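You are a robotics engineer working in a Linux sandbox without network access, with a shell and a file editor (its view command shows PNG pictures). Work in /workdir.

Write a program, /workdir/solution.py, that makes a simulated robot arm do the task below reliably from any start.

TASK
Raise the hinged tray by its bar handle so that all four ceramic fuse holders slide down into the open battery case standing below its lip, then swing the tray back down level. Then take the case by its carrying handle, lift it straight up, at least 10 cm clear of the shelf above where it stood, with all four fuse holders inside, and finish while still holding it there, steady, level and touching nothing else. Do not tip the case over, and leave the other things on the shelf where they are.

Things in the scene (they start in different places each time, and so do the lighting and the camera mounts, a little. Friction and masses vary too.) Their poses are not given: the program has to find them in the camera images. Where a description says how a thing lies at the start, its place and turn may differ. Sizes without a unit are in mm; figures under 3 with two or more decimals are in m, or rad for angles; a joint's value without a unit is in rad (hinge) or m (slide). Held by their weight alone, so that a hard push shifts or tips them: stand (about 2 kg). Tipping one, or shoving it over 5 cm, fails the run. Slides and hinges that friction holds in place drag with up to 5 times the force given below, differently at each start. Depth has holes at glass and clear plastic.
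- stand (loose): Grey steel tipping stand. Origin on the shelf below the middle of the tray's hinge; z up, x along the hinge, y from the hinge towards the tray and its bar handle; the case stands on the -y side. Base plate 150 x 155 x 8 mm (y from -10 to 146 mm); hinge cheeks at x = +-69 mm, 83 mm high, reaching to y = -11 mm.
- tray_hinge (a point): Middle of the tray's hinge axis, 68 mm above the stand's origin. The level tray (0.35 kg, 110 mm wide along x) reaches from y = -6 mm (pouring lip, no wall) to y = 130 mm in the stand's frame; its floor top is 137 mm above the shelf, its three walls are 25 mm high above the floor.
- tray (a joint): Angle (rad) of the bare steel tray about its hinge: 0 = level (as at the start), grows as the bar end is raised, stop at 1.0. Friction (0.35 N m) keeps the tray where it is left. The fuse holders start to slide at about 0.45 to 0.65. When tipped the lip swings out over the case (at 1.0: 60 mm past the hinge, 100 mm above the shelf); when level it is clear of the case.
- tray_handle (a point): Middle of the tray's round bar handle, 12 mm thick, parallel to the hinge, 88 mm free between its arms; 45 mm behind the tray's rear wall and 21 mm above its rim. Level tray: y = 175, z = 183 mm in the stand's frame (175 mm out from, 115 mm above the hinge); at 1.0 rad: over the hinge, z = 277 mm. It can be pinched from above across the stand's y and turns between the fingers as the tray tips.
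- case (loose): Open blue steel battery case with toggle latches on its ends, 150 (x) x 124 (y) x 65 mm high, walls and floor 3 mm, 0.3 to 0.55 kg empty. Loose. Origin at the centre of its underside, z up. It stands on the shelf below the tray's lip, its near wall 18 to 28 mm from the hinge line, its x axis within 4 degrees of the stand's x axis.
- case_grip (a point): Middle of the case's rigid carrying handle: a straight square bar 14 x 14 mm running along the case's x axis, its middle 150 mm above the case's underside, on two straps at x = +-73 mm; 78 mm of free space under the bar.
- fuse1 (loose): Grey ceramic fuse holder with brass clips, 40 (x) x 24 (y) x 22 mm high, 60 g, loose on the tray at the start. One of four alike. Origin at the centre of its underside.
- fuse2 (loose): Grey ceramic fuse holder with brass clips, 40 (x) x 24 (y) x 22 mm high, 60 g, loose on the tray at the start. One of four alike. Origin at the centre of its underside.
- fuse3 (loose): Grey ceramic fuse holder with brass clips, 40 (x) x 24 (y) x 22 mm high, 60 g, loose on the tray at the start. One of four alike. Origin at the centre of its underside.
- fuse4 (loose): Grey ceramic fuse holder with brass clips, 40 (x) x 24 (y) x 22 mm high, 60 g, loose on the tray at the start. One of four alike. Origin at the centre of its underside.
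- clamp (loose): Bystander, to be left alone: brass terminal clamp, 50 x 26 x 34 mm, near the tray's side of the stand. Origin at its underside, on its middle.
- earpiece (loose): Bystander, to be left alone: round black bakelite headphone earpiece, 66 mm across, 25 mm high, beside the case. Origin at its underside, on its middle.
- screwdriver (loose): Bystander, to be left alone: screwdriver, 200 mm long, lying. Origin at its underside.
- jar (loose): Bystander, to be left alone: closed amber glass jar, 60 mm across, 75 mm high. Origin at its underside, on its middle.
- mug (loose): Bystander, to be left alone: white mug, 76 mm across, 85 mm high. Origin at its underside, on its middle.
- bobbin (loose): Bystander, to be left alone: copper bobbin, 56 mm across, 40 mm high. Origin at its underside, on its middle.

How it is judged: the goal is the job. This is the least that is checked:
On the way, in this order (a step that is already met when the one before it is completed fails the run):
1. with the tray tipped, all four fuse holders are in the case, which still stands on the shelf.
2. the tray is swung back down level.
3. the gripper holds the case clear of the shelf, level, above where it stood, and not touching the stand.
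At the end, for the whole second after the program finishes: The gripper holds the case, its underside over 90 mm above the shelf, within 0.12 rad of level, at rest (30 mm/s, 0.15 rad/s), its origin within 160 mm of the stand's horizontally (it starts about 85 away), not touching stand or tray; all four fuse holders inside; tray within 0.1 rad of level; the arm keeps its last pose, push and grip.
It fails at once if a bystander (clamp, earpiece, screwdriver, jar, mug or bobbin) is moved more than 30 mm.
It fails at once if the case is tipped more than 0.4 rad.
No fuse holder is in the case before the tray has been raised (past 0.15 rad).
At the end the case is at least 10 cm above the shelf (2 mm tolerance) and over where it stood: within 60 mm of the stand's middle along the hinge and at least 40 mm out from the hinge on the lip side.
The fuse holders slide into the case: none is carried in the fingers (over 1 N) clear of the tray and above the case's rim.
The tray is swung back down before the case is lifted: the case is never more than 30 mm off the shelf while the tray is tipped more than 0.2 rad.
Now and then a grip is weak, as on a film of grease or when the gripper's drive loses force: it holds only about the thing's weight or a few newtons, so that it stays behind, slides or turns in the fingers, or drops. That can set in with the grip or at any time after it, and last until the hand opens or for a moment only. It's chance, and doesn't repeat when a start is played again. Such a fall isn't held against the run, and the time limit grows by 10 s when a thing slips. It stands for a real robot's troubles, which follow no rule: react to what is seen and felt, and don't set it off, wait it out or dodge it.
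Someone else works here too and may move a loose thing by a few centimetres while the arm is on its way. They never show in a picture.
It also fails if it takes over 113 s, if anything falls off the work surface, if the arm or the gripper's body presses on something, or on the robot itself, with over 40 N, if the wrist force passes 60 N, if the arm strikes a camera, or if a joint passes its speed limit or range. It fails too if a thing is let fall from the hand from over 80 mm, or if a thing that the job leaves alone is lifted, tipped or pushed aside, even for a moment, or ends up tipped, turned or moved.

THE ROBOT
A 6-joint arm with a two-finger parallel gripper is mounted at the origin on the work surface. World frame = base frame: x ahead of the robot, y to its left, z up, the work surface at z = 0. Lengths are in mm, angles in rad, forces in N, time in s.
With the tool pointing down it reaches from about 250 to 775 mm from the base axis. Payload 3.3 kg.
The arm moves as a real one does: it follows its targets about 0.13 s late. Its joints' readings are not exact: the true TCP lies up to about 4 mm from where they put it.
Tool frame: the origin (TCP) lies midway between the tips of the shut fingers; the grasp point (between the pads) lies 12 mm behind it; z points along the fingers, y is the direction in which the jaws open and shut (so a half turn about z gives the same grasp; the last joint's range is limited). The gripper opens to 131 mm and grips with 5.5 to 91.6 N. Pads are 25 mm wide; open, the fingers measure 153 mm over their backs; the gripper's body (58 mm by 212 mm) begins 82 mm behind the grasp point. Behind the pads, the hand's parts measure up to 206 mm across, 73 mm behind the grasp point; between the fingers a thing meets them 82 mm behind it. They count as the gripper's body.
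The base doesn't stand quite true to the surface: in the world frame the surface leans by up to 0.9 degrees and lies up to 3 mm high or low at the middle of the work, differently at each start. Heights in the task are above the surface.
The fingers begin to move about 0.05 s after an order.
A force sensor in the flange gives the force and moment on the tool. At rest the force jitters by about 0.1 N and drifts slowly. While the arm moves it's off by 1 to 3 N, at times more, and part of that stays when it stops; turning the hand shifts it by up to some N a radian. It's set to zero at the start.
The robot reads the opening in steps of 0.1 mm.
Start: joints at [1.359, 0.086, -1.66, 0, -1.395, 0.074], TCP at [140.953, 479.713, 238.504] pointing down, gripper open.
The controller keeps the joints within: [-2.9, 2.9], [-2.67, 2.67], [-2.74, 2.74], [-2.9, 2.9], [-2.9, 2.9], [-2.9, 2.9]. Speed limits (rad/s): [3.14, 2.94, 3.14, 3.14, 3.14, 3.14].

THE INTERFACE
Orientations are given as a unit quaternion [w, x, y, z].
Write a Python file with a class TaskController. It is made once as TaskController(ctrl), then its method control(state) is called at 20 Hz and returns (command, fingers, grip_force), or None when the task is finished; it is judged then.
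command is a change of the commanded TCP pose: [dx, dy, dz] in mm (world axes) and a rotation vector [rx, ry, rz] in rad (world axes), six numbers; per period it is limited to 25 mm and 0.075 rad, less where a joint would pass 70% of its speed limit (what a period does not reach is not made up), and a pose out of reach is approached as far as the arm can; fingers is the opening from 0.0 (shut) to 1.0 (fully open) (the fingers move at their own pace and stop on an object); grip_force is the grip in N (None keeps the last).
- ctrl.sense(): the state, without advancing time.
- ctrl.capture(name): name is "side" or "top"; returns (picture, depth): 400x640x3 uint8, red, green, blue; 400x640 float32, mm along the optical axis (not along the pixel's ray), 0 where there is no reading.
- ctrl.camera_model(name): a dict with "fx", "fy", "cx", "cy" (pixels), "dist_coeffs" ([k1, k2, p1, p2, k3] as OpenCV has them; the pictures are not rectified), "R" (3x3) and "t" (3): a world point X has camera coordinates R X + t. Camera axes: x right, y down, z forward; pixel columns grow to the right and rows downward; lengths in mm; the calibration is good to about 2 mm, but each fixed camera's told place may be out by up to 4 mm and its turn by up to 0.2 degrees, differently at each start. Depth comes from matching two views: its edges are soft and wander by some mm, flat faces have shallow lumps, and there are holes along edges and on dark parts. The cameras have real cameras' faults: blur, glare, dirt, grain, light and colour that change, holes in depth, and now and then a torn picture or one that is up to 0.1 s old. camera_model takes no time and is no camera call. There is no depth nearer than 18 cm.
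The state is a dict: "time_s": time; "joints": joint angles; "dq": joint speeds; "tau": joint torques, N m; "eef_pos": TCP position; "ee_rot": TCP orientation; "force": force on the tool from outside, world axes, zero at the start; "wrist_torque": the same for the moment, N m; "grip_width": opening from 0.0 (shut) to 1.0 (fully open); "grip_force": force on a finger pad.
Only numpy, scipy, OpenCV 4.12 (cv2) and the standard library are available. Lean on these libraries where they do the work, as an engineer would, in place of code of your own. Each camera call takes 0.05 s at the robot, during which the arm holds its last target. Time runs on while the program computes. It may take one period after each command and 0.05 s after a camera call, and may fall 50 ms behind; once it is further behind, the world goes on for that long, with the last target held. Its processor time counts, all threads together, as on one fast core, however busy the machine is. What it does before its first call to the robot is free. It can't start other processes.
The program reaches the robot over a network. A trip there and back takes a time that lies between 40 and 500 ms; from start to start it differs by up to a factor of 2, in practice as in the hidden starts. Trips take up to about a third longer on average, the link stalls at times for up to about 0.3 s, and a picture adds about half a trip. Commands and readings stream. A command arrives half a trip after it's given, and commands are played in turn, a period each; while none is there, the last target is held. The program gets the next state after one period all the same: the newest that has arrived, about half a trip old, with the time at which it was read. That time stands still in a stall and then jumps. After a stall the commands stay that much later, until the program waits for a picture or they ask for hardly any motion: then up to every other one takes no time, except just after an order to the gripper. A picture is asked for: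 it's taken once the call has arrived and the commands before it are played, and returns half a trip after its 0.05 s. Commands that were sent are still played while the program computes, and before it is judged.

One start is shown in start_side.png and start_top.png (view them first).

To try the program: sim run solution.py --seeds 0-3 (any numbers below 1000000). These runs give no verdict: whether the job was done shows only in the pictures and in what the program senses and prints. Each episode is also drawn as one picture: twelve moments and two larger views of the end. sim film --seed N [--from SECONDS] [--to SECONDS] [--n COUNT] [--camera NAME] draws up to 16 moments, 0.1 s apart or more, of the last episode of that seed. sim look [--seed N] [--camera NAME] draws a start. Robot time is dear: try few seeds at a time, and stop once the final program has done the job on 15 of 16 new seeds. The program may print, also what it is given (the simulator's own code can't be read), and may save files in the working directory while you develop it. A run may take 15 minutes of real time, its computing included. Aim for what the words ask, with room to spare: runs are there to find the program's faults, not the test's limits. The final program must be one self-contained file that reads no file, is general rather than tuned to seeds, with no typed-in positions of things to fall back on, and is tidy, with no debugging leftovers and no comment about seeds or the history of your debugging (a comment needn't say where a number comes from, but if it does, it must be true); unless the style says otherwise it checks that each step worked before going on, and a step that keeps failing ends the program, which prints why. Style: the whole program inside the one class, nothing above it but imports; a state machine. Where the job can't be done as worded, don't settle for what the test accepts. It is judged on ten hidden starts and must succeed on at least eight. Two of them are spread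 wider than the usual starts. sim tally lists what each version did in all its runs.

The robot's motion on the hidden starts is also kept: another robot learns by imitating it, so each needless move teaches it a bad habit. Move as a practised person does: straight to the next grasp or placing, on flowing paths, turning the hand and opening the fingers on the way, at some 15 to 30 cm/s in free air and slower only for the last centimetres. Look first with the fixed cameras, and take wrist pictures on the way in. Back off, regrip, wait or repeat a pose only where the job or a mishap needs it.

View /workdir/start_side.png

View /workdir/start_top.png

```bash
cd /workdir; ls -la; sim --help; sim run --help; sim look --help; sim film --help; nproc; python3 -c "import matplotlib; print(matplotlib.__version__)"; python3 --version
```

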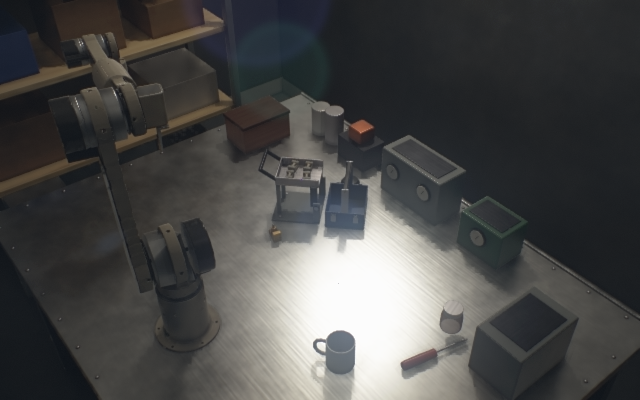

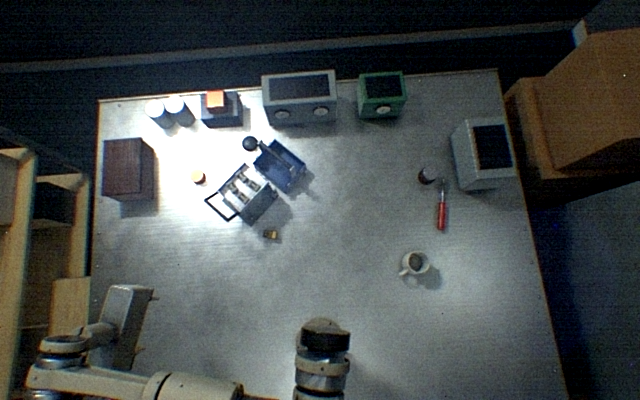

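```text
total 672
drwxr-xr-x  3 agent agent   4096 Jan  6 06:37 .
drwxr-xr-x 23 root  root    4096 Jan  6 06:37 ..
drwxr-xr-x  2 agent agent   4096 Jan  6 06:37 pics
-rw-r--r--  1 agent agent 269781 Jan  1  1970 start_side.png
-rw-r--r--  1 agent agent 403375 Jan  1  1970 start_top.png
usage: sim [-h] {run,look,film,tally} ...

positional arguments:
  {run,look,film,tally}

options:
  -h, --help            show this help message and exit
usage: sim run [-h] [--seeds SEEDS] [--film] program

positional arguments:
  program

options:
  -h, --help     show this help message and exit
  --seeds SEEDS
  --film
usage: sim look [-h] [--seed SEED] [--camera CAMERA]

options:
  -h, --help       show this help message and exit
  --seed SEED
  --camera CAMERA
usage: sim film [-h] [--seed SEED] [--from START] [--to STOP] [--n N]
                [--camera CAMERA]

options:
  -h, --help       show this help message and exit
  --seed SEED
  --from START
  --to STOP
  --n N
  --camera CAMERA
4
Python 3.13.15
Traceback (most recent call last):
  File "<string>", line 1, in <module>
    import matplotlib; print(matplotlib.__version__)
    ^^^^^^^^^^^^^^^^^
ModuleNotFoundError: No module named 'matplotlib'
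```

```bash
cd /workdir; mkdir -p data; cat > probe.py <<'E'
import numpy as np, pickle, time, os
class TaskController:
    def __init__(s, ctrl):
        s.c=ctrl
    def control(s, st):
        d={'state':st,'cam':{n:s.c.camera_model(n) for n in('side','top')},'img':{'side':[],'top':[]}}
        for i in range(3):
            for n in('side','top'):
                d['img'][n].append(s.c.capture(n)); print(s.c.sense()['time_s'])
        print(st, d['cam'])
        k=len(os.listdir('/workdir/data'))
        pickle.dump(d,open('/workdir/data/p%d_%d.pkl'%(k,int(abs(d['cam']['top']['t'][0])*1000)),'wb'))
        return None
E
sim run probe.py --seeds 0-3; ls data pics
```

```text
seed 0: ran (3.61 s)
  peaks (forces smoothed over 0.04 s; joint_speed as a share of its limit): {'wrist_N': 0.03, 'joint_speed': 0.0}
  printed:
    0.2667
    0.6583
    1.0417
    1.425
    1.8167
    2.2
    {'time_s': 0.0, 'joints': array([ 1.35898503e+00,  8.64894221e-02, -1.66075890e+00,  1.17790231e-04,
           -1.39519451e+00,  7.39598490e-02]), 'dq': array([ 0.00066081, -0.0003746 , -0.00145229, -0.00060268, -0.0007389 ,
           -0.0003353 ]), 'tau': array([-1.32353458e-02, -2.87014731e+01,  2.29521282e+01, -9.66035333e-01,
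           -4.11811259e-02,  1.70952196e-03]), 'eef_pos': array([140.876138  , 479.51142869, 238.09099174]), 'ee_rot': array([ 2.35439752e-04,  8.00598826e-01,  5.99200581e-01, -3.58651253e-04]), 'force': array([0., 0., 0.]), 'wrist_torque': array([-7.9998681e-05, -1.1256070e-03,  6.8089138e-04]), 'grip_force': 0.0, 'grip_width': 1.0002744320780608} {'side': {'fx': 662.2, 'fy': 662.2, 'cx': 337.2, 'cy': 217.10000000000002, 'dist_coeffs': array([0.0486, 0.    , 0.    , 0.    , 0.    ]), 'R': array([[ 0.76976067, -0.63814211, -0.0155935 ],
           [-0.42802889, -0.49788013, -0.754259  ],
           [ 0.47356074,  0.58727338, -0.6563918 ]]), 't': array([-390.97710085,  287.55893276, 1814.19790327])}, 'top': {'fx': 365.2888888888889, 'fy': 365.2888888888889, 'cx': 319.5, 'cy': 199.5, 'dist_coeffs': array([-0.05,  0.06,  0.  ,  0.  ,  0.  ]), 'R': array([[ 0.02269046, -0.99973295, -0.00437861],
           [-0.97505663, -0.02116271, -0.22094505],
           [ 0.22079338,  0.00928274, -0.97527643]]), 't': array([ -40.50423523,  497.57939362, 1223.75120991])}}
seed 1: ran (4.75 s)
  peaks (forces smoothed over 0.04 s; joint_speed as a share of its limit): {'wrist_N': 0.03, 'joint_speed': 0.0}
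  printed:
    0.4083
    0.9917
    1.55
    2.1333
    2.7
    3.275
    {'time_s': 0.0, 'joints': array([ 1.35900976e+00,  8.65006934e-02, -1.66078599e+00,  1.03311063e-04,
           -1.39519476e+00,  7.40093884e-02]), 'dq': array([-0.00024188,  0.00021903, -0.00126408,  0.00014697,  0.00152325,
            0.00105833]), 'tau': array([-2.86821301e-01, -2.82728783e+01,  2.30392015e+01, -1.00197815e+00,
            3.85659349e-03,  3.95273271e-03]), 'eef_pos': array([140.86659108, 479.50203696, 238.07350938]), 'ee_rot': array([ 2.53508112e-04,  8.00605493e-01,  5.99191659e-01, -3.68520555e-04]), 'force': array([0., 0., 0.]), 'wrist_torque': array([0.01304643, 0.00869712, 0.00491604]), 'grip_force': 0.0, 'grip_width': 1.0002744320780608} {'side': {'fx': 662.2, 'fy': 662.2, 'cx': 337.2, 'cy': 217.10000000000002, 'dist_coeffs': array([0.0486, 0.    , 0.    , 0.    , 0.    ]), 'R': array([[ 0.78505745, -0.61925264, -0.01452486],
           [-0.42090796, -0.51610897, -0.74596784],
           [ 0.45444614,  0.59174124, -0.66582355]]), 't': array([-383.30609359,  287.77482272, 1812.24179642])}, 'top': {'fx': 365.2888888888889, 'fy': 365.2888888888889, 'cx': 319.5, 'cy': 199.5, 'dist_coeffs': array([-0.05,  0.06,  0.  ,  0.  ,  0.  ]), 'R': array([[-0.10512385, -0.99445678,  0.00216465],
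           [-0.97093595,  0.10216634, -0.21643802],
           [ 0.2150171 , -0.02485453, -0.97629396]]), 't': array([  12.33111593,  506.12466235, 1206.23678566])}}
seed 2: ran (4.76 s)
  peaks (forces smoothed over 0.04 s; joint_speed as a share of its limit): {'wrist_N': 0.04, 'joint_speed': 0.0}
  printed:
    0.3917
    0.9667
    1.5333
    2.125
    2.7167
    3.2833
    {'time_s': 0.0, 'joints': array([ 1.35902734e+00,  8.65085858e-02, -1.66077481e+00,  1.14825579e-04,
           -1.39520838e+00,  7.40242728e-02]), 'dq': array([-0.00048342, -0.00047299,  0.00056079,  0.00024852,  0.00157766,
           -0.00139561]), 'tau': array([ 5.17595881e-02, -2.88095188e+01,  1.90024194e+01, -9.57227930e-01,
           -4.99615006e-02, -3.02825292e-03]), 'eef_pos': array([140.85422874, 479.50500162, 238.07420076]), 'ee_rot': array([ 2.52633645e-04,  8.00605289e-01,  5.99191928e-01, -3.76136198e-04]), 'force': array([0., 0., 0.]), 'wrist_torque': array([-0.00020028,  0.00189536,  0.00142928]), 'grip_force': 0.0, 'grip_width': 1.0002744320780608} {'side': {'fx': 662.2, 'fy': 662.2, 'cx': 337.2, 'cy': 217.10000000000002, 'dist_coeffs': array([0.0486, 0.    , 0.    , 0.    , 0.    ]), 'R': array([[ 0.78758775, -0.61603091,  0.01454123],
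           [-0.38837813, -0.51458093, -0.76444025],
           [ 0.47840146,  0.59641628, -0.64453057]]), 't': array([-394.21053341,  296.81568188, 1806.12416322])}, 'top': {'fx': 365.2888888888889, 'fy': 365.2888888888889, 'cx': 319.5, 'cy': 199.5, 'dist_coeffs': array([-0.05,  0.06,  0.  ,  0.  ,  0.  ]), 'R': array([[ 0.12982164, -0.9914883 , -0.00986413],
           [-0.96585441, -0.12420314, -0.22737377],
           [ 0.22421327,  0.03904534, -0.9737576 ]]), 't': array([ -65.75968995,  487.87044343, 1202.84753099])}}
seed 3: ran (4.79 s)
  peaks (forces smoothed over 0.04 s; joint_speed as a share of its limit): {'wrist_N': 0.03, 'joint_speed': 0.0}
  printed:
    0.4
    0.975
    1.575
    2.15
    2.7333
    3.3167
    {'time_s': 0.0, 'joints': array([ 1.35900279e+00,  8.65034842e-02, -1.66079367e+00,  1.07472857e-04,
           -1.39516446e+00,  7.39993889e-02]), 'dq': array([-5.80723137e-04,  7.65166889e-04,  2.11473644e-04,  9.71405980e-04,
            2.71507795e-05, -6.37299365e-04]), 'tau': array([ 3.28859769e-01, -2.86841895e+01,  1.90232734e+01, -9.07149501e-01,
           -3.59240970e-02, -5.81310462e-04]), 'eef_pos': array([140.8700305 , 479.50828678, 238.06833405]), 'ee_rot': array([ 2.45448670e-04,  8.00604810e-01,  5.99192580e-01, -3.62391318e-04]), 'force': array([0., 0., 0.]), 'wrist_torque': array([-0.01027073,  0.00160868,  0.00782963]), 'grip_force': 0.0, 'grip_width': 1.0002744320780608} {'side': {'fx': 662.2, 'fy': 662.2, 'cx': 337.2, 'cy': 217.10000000000002, 'dist_coeffs': array([0.0486, 0.    , 0.    , 0.    , 0.    ]), 'R': array([[ 0.79451445, -0.60689814,  0.02052875],
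           [-0.38393216, -0.5282383 , -0.7573377 ],
           [ 0.47047091,  0.59383411, -0.65270068]]), 't': array([-382.20786833,  264.72569977, 1793.94955659])}, 'top': {'fx': 365.2888888888889, 'fy': 365.2888888888889, 'cx': 319.5, 'cy': 199.5, 'dist_coeffs': array([-0.05,  0.06,  0.  ,  0.  ,  0.  ]), 'R': array([[ 0.01472201, -0.99985658, -0.00837123],
           [-0.98031796, -0.01278486, -0.19701079],
           [ 0.19687551,  0.01110686, -0.98036558]]), 't': array([ -39.84307136,  476.16495315, 1241.1235703 ])}}
4 run
data:
p0_40504.pkl
p1_39843.pkl
p2_65759.pkl
p3_12331.pkl

pics:
```

```bash
cd /workdir; cat > view.py <<'E'
import numpy as np, pickle, cv2, glob, sys
def cloud(cam,depth):
    K=np.array([[cam['fx'],0,cam['cx']],[0,cam['fy'],cam['cy']],[0,0,1]])
    u,v=np.meshgrid(np.arange(640.),np.arange(400.))
    n=cv2.undistortPoints(np.stack([u,v],-1).reshape(-1,1,2),K,cam['dist_coeffs']).reshape(400,640,2)
    P=np.dstack([n*depth[...,None],depth])
    return (P-cam['t'])@cam['R']
def proj(cam,X):
    K=np.array([[cam['fx'],0,cam['cx']],[0,cam['fy'],cam['cy']],[0,0,1]])
    return cv2.projectPoints(np.array(X,float).reshape(-1,3),cv2.Rodrigues(cam['R'])[0],cam['t'],K,cam['dist_coeffs'])[0].reshape(-1,2)
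if __name__=='__main__':
  for f in sorted(glob.glob('data/p*.pkl')):
    d=pickle.load(open(f,'rb')); rows=[]
    im,dp=d['img']['top'][0]; W=cloud(d['cam']['top'],dp)
    m=(dp>0)&(W[...,2]>120)&(W[...,2]<190)&(W[...,0]>300)&(W[...,0]<680)&(abs(W[...,1])<350)
    c=np.median(W[m],0);c[2]=90;print(f,c)
    for n in('top','side'):
        im,dp=d['img'][n][0]; W=cloud(d['cam'][n],dp)
        u,v=proj(d['cam'][n],c)[0].astype(int)
        h=cv2.applyColorMap(np.clip((W[...,2]+20)/230*255,0,255).astype(np.uint8),cv2.COLORMAP_TURBO);h[dp==0]=0
        r=[cv2.resize(x[v-60:v+60,u-80:u+80],None,fx=5,fy=5,interpolation=i) for x,i in((im[...,::-1],cv2.INTER_CUBIC),(h,0))]
        rows.append(np.hstack(r))
    cv2.imwrite('pics/v_%s.png'%f[5:7],np.vstack(rows))
E
python3 view.py
```

View /workdir/pics/v_p0.png

View /workdir/pics/v_p1.png

View /workdir/pics/v_p2.png

View /workdir/pics/v_p3.png

```text
data/p0_40504.pkl [481.75859396  -0.94601904  90.        ]
data/p1_39843.pkl [435.31134749 126.98741608  90.        ]
data/p2_65759.pkl [590.83350803  20.47961552  90.        ]
data/p3_12331.pkl [456.56490078 233.85522526  90.        ]
```

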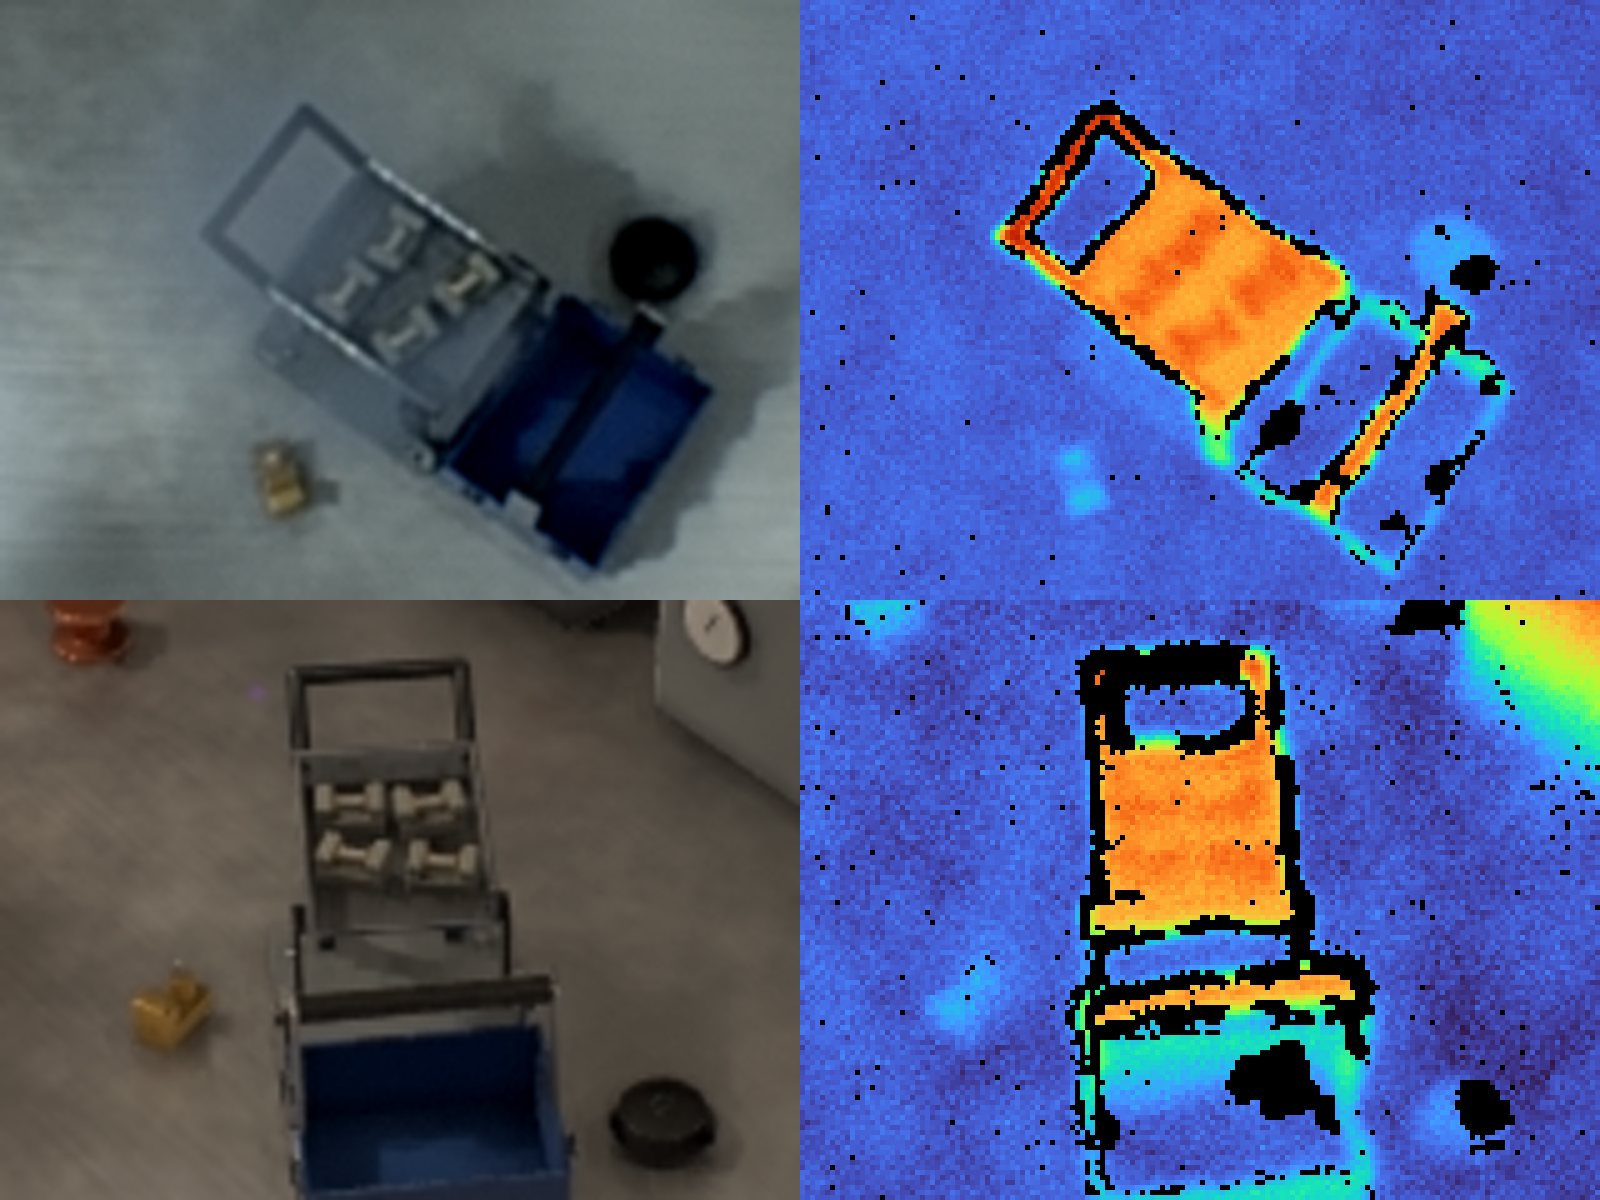

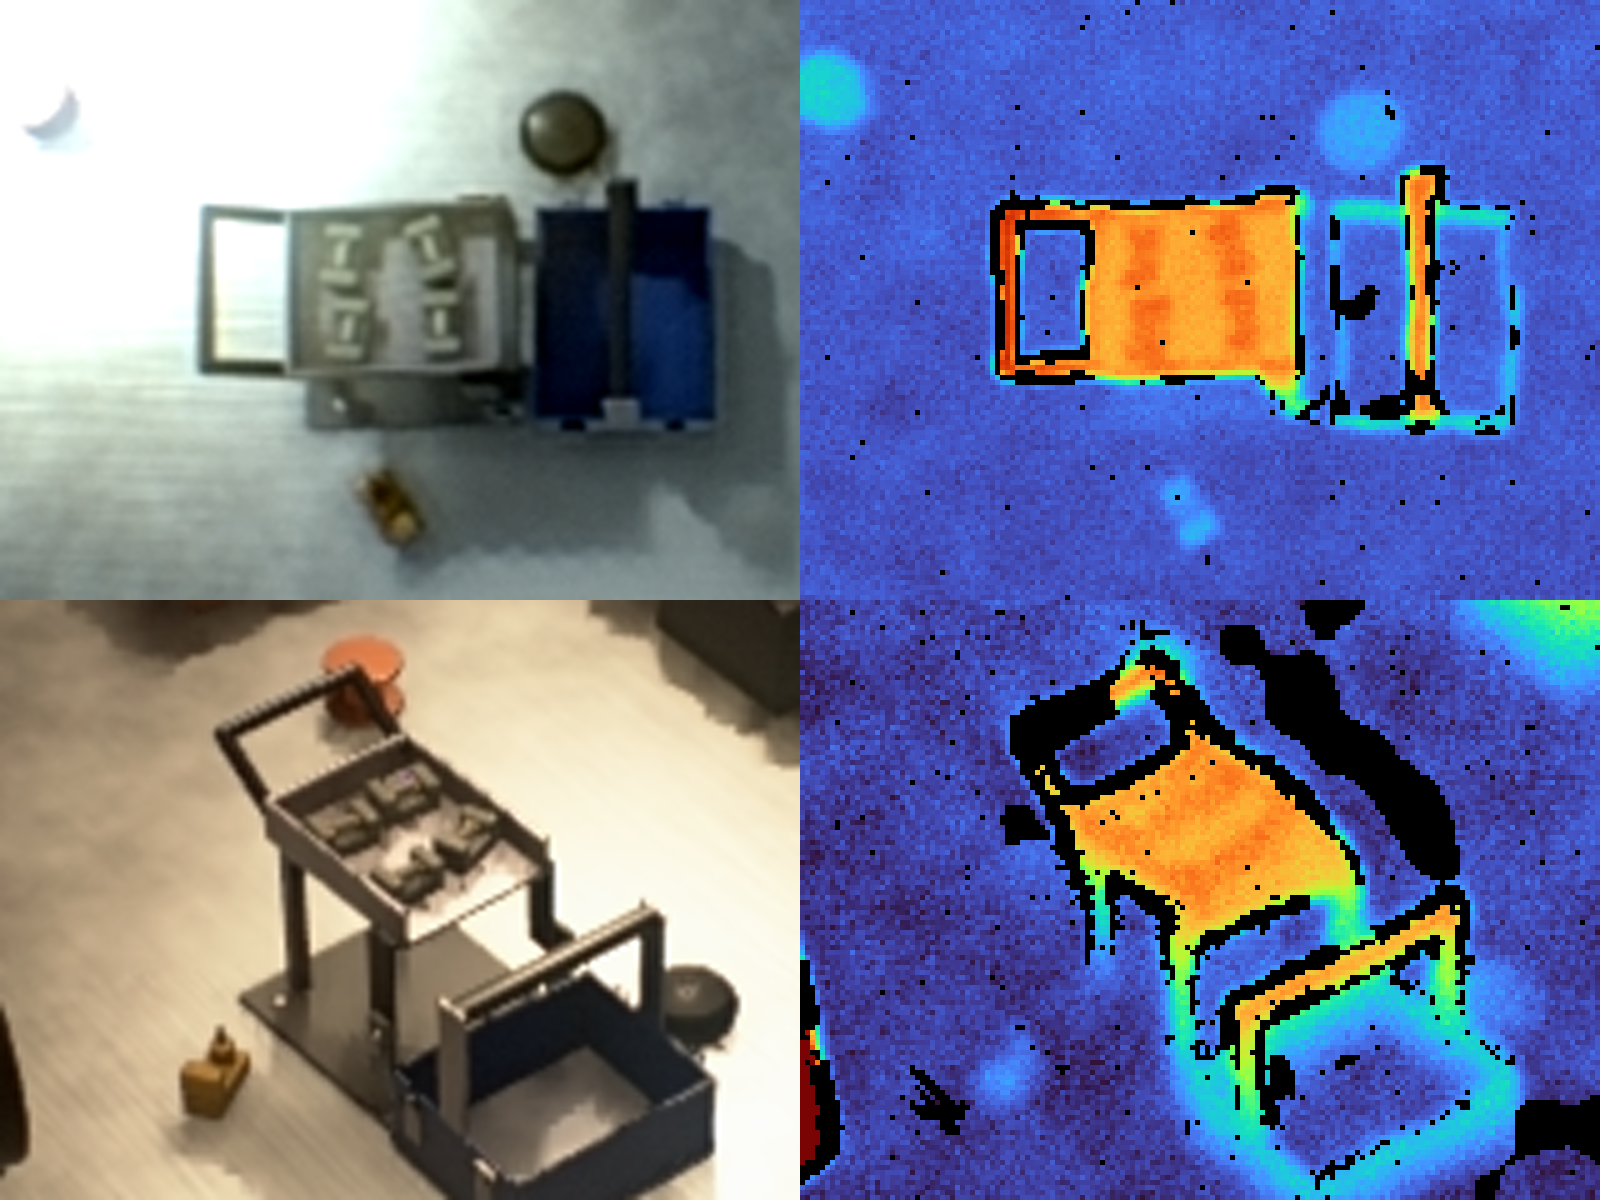

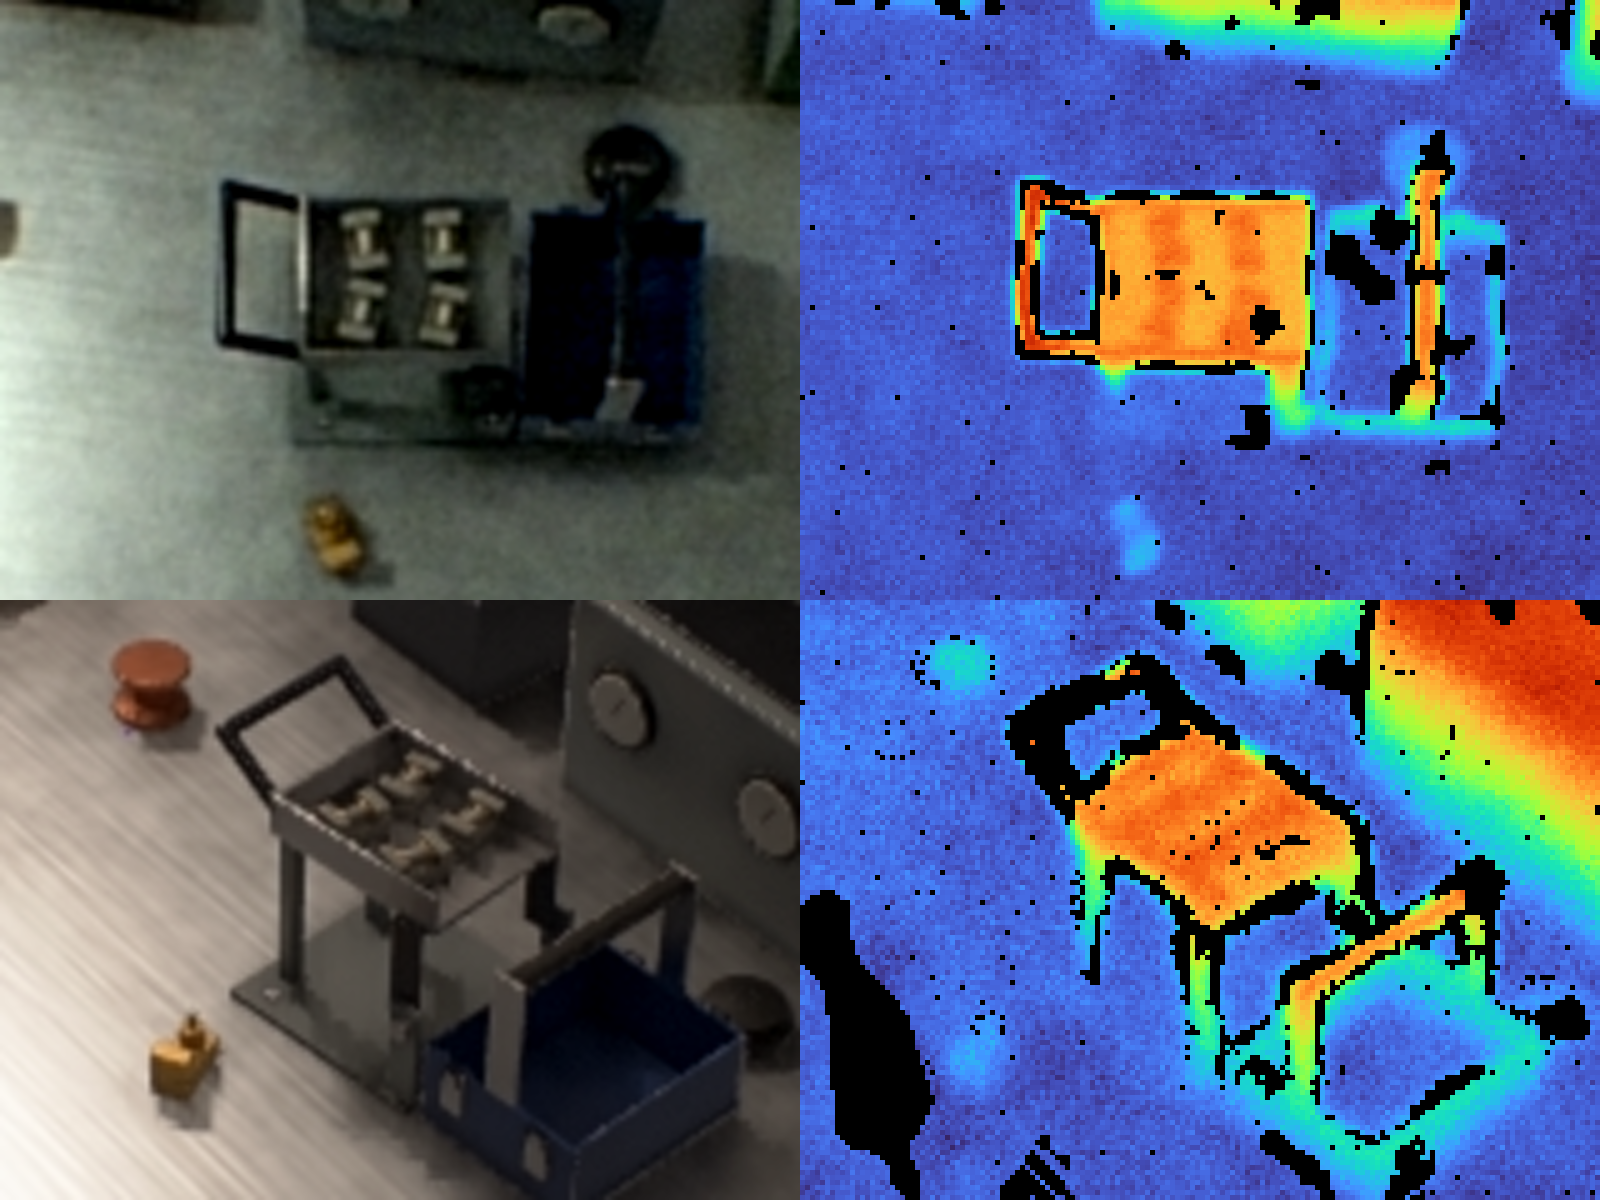

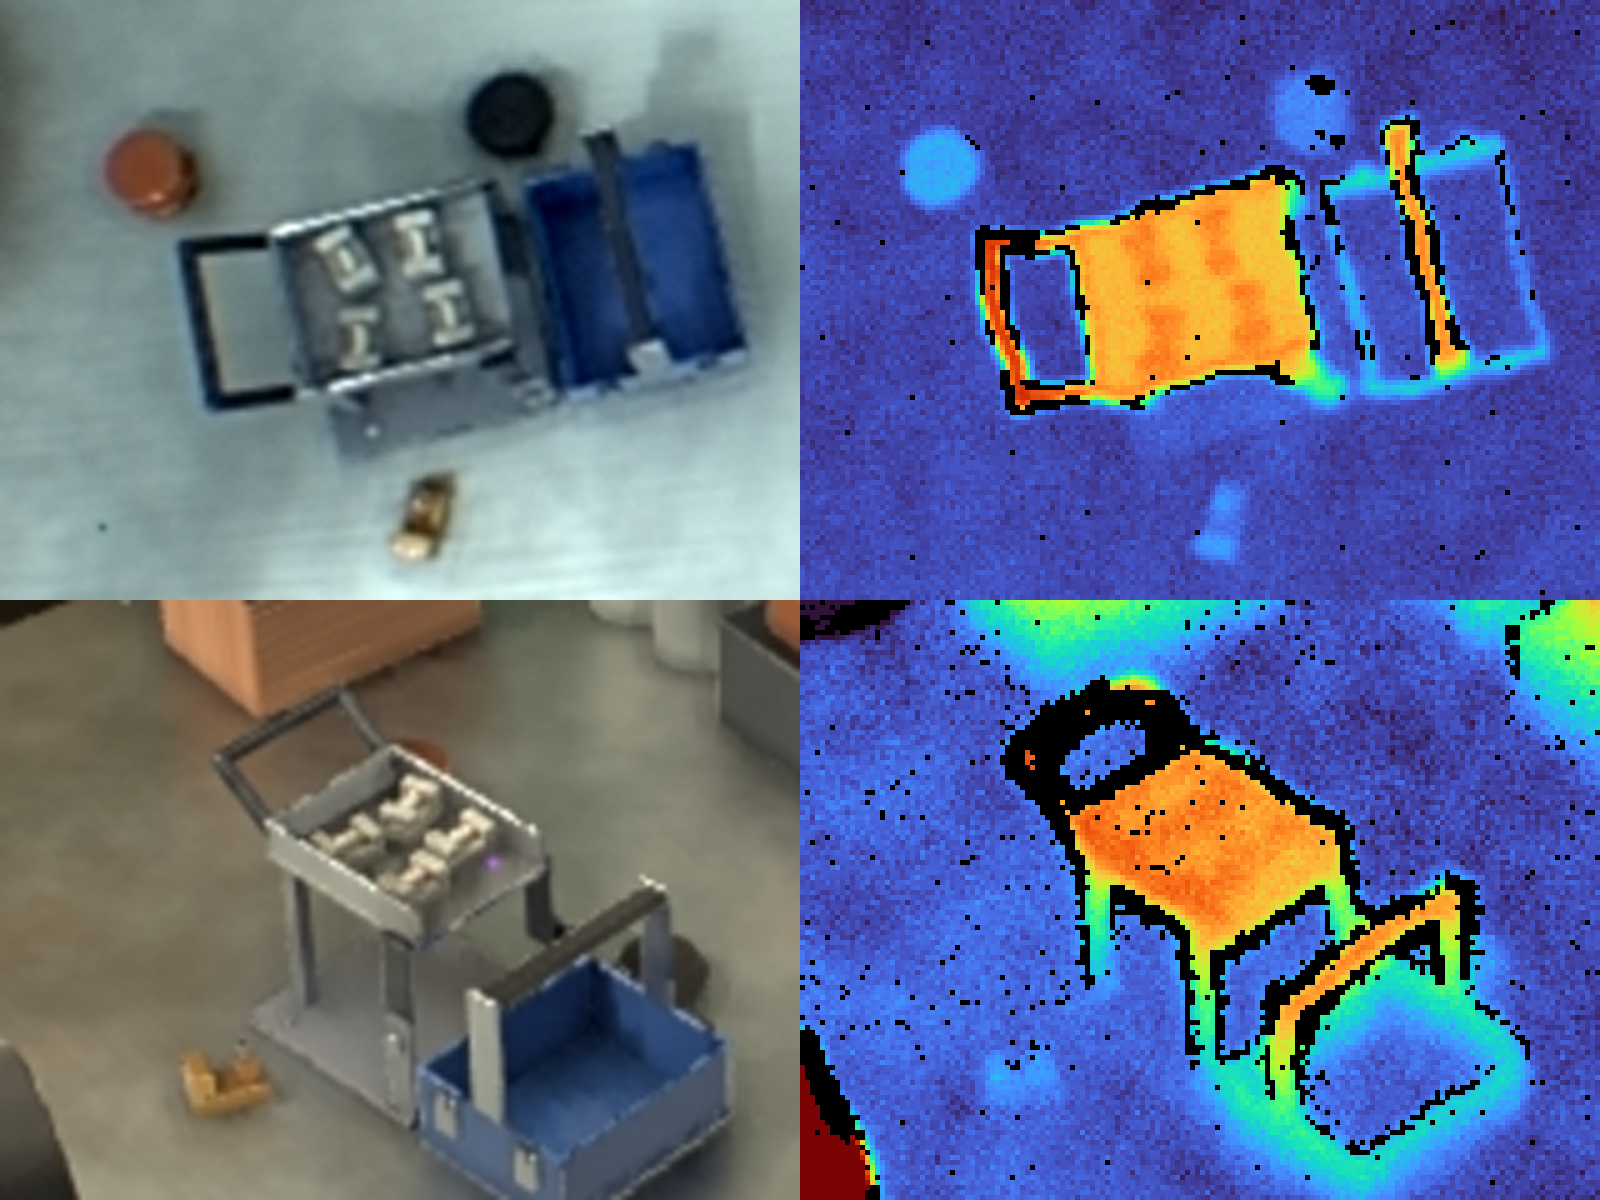

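```bash
cd /workdir; cat > t0.py <<'E'
from view import *
for f in sorted(glob.glob('data/p*.pkl')):
    d=pickle.load(open(f,'rb'))
    for n in('top','side'):
      c=d['cam'][n]; print(f,n,(-c['R'].T@c['t']).round())
      for im,dp in d['img'][n]:
        W=cloud(c,dp); m=(dp>0)&(abs(W[...,2])<25)&(W[...,0]>200)&(W[...,0]<750)&(abs(W[...,1])<450)
        P=W[m];A=np.c_[P[:,:2]-[500,50],np.ones(len(P))];k=np.ones(len(P),bool)
        for th in(10,6,5,5):
            p=np.linalg.lstsq(A[k],P[k,2],rcond=None)[0];r=P[:,2]-A@p;k=abs(r)<th
        print('   ',p.round(4),r[k].std().round(2),k.mean().round(2))
d=pickle.load(open('data/p1_39843.pkl','rb'));rows=[]
for n,(u,v) in(('top',(270,220)),('side',(290,225))):
  r=[]
  for im,dp in d['img'][n]:
    W=cloud(d['cam'][n],dp);u,v=proj(d['cam'][n],[435,100,90])[0].astype(int)
    h=cv2.applyColorMap(np.clip((W[...,2]+20)/230*255,0,255).astype(np.uint8),cv2.COLORMAP_TURBO);h[dp==0]=0
    r.append(cv2.resize(h[v-60:v+60,u-70:u+70],None,fx=4,fy=4,interpolation=0))
  rows.append(np.hstack(r))
cv2.imwrite('pics/a.png',np.vstack(rows))
E
python3 t0.py; sim look --seed 4 --camera side
```

View /workdir/pics/a.png

```text
data/p0_40504.pkl top [ 216.  -41. 1303.]
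    [-3.1000e-03  6.5000e-03  5.1749e+00] 2.42 0.85
    [-2.7000e-03  6.7000e-03  5.3382e+00] 2.44 0.85
    [-2.9000e-03  6.7000e-03  5.2461e+00] 2.42 0.85
data/p0_40504.pkl side [ -435. -1172.  1402.]
    [-0.0063  0.0089  2.3742] 2.71 0.64
    [-0.007   0.0098  2.3233] 2.71 0.63
    [-0.0083  0.009   2.0511] 2.72 0.61
data/p1_39843.pkl top [ 223.  -48. 1310.]
    [1.2100e-02 7.0000e-04 3.5086e+00] 2.45 0.84
    [1.2900e-02 5.0000e-04 3.5382e+00] 2.44 0.84
    [1.2900e-02 3.0000e-04 3.6702e+00] 2.45 0.85
data/p1_39843.pkl side [ -439. -1157.  1379.]
    [ 0.0116  0.0048 -4.7261] 2.69 0.62
    [ 1.0400e-02  4.6000e-03 -5.1966e+00] 2.69 0.64
    [ 9.5000e-03  3.6000e-03 -5.3046e+00] 2.71 0.6
data/p2_65759.pkl top [ 210.  -52. 1282.]
    [0.0022 0.0111 0.9695] 2.41 0.85
    [0.0022 0.011  0.9413] 2.41 0.85
    [0.0027 0.0109 1.1488] 2.39 0.86
data/p2_65759.pkl side [ -438. -1167.  1397.]
    [0.0112 0.0105 5.4612] 2.69 0.66
    [0.0101 0.009  4.6608] 2.71 0.64
    [0.0084 0.0116 4.7324] 2.7 0.65
data/p3_12331.pkl top [ 233.   -9. 1287.]
    [-1.270e-02  3.400e-03 -5.083e+00] 2.44 0.84
    [-1.2400e-02  3.3000e-03 -5.1774e+00] 2.42 0.84
    [-1.2000e-02  3.2000e-03 -5.1468e+00] 2.44 0.84
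data/p3_12331.pkl side [ -402. -1161.  1416.]
    [-1.9300e-02  1.6000e-03  2.3391e+00] 2.72 0.64
    [-0.0194  0.0027  2.418 ] 2.71 0.66
    [-1.5500e-02  8.0000e-04  1.9463e+00] 2.73 0.64
picture: /workdir/pics/look_1.png
```

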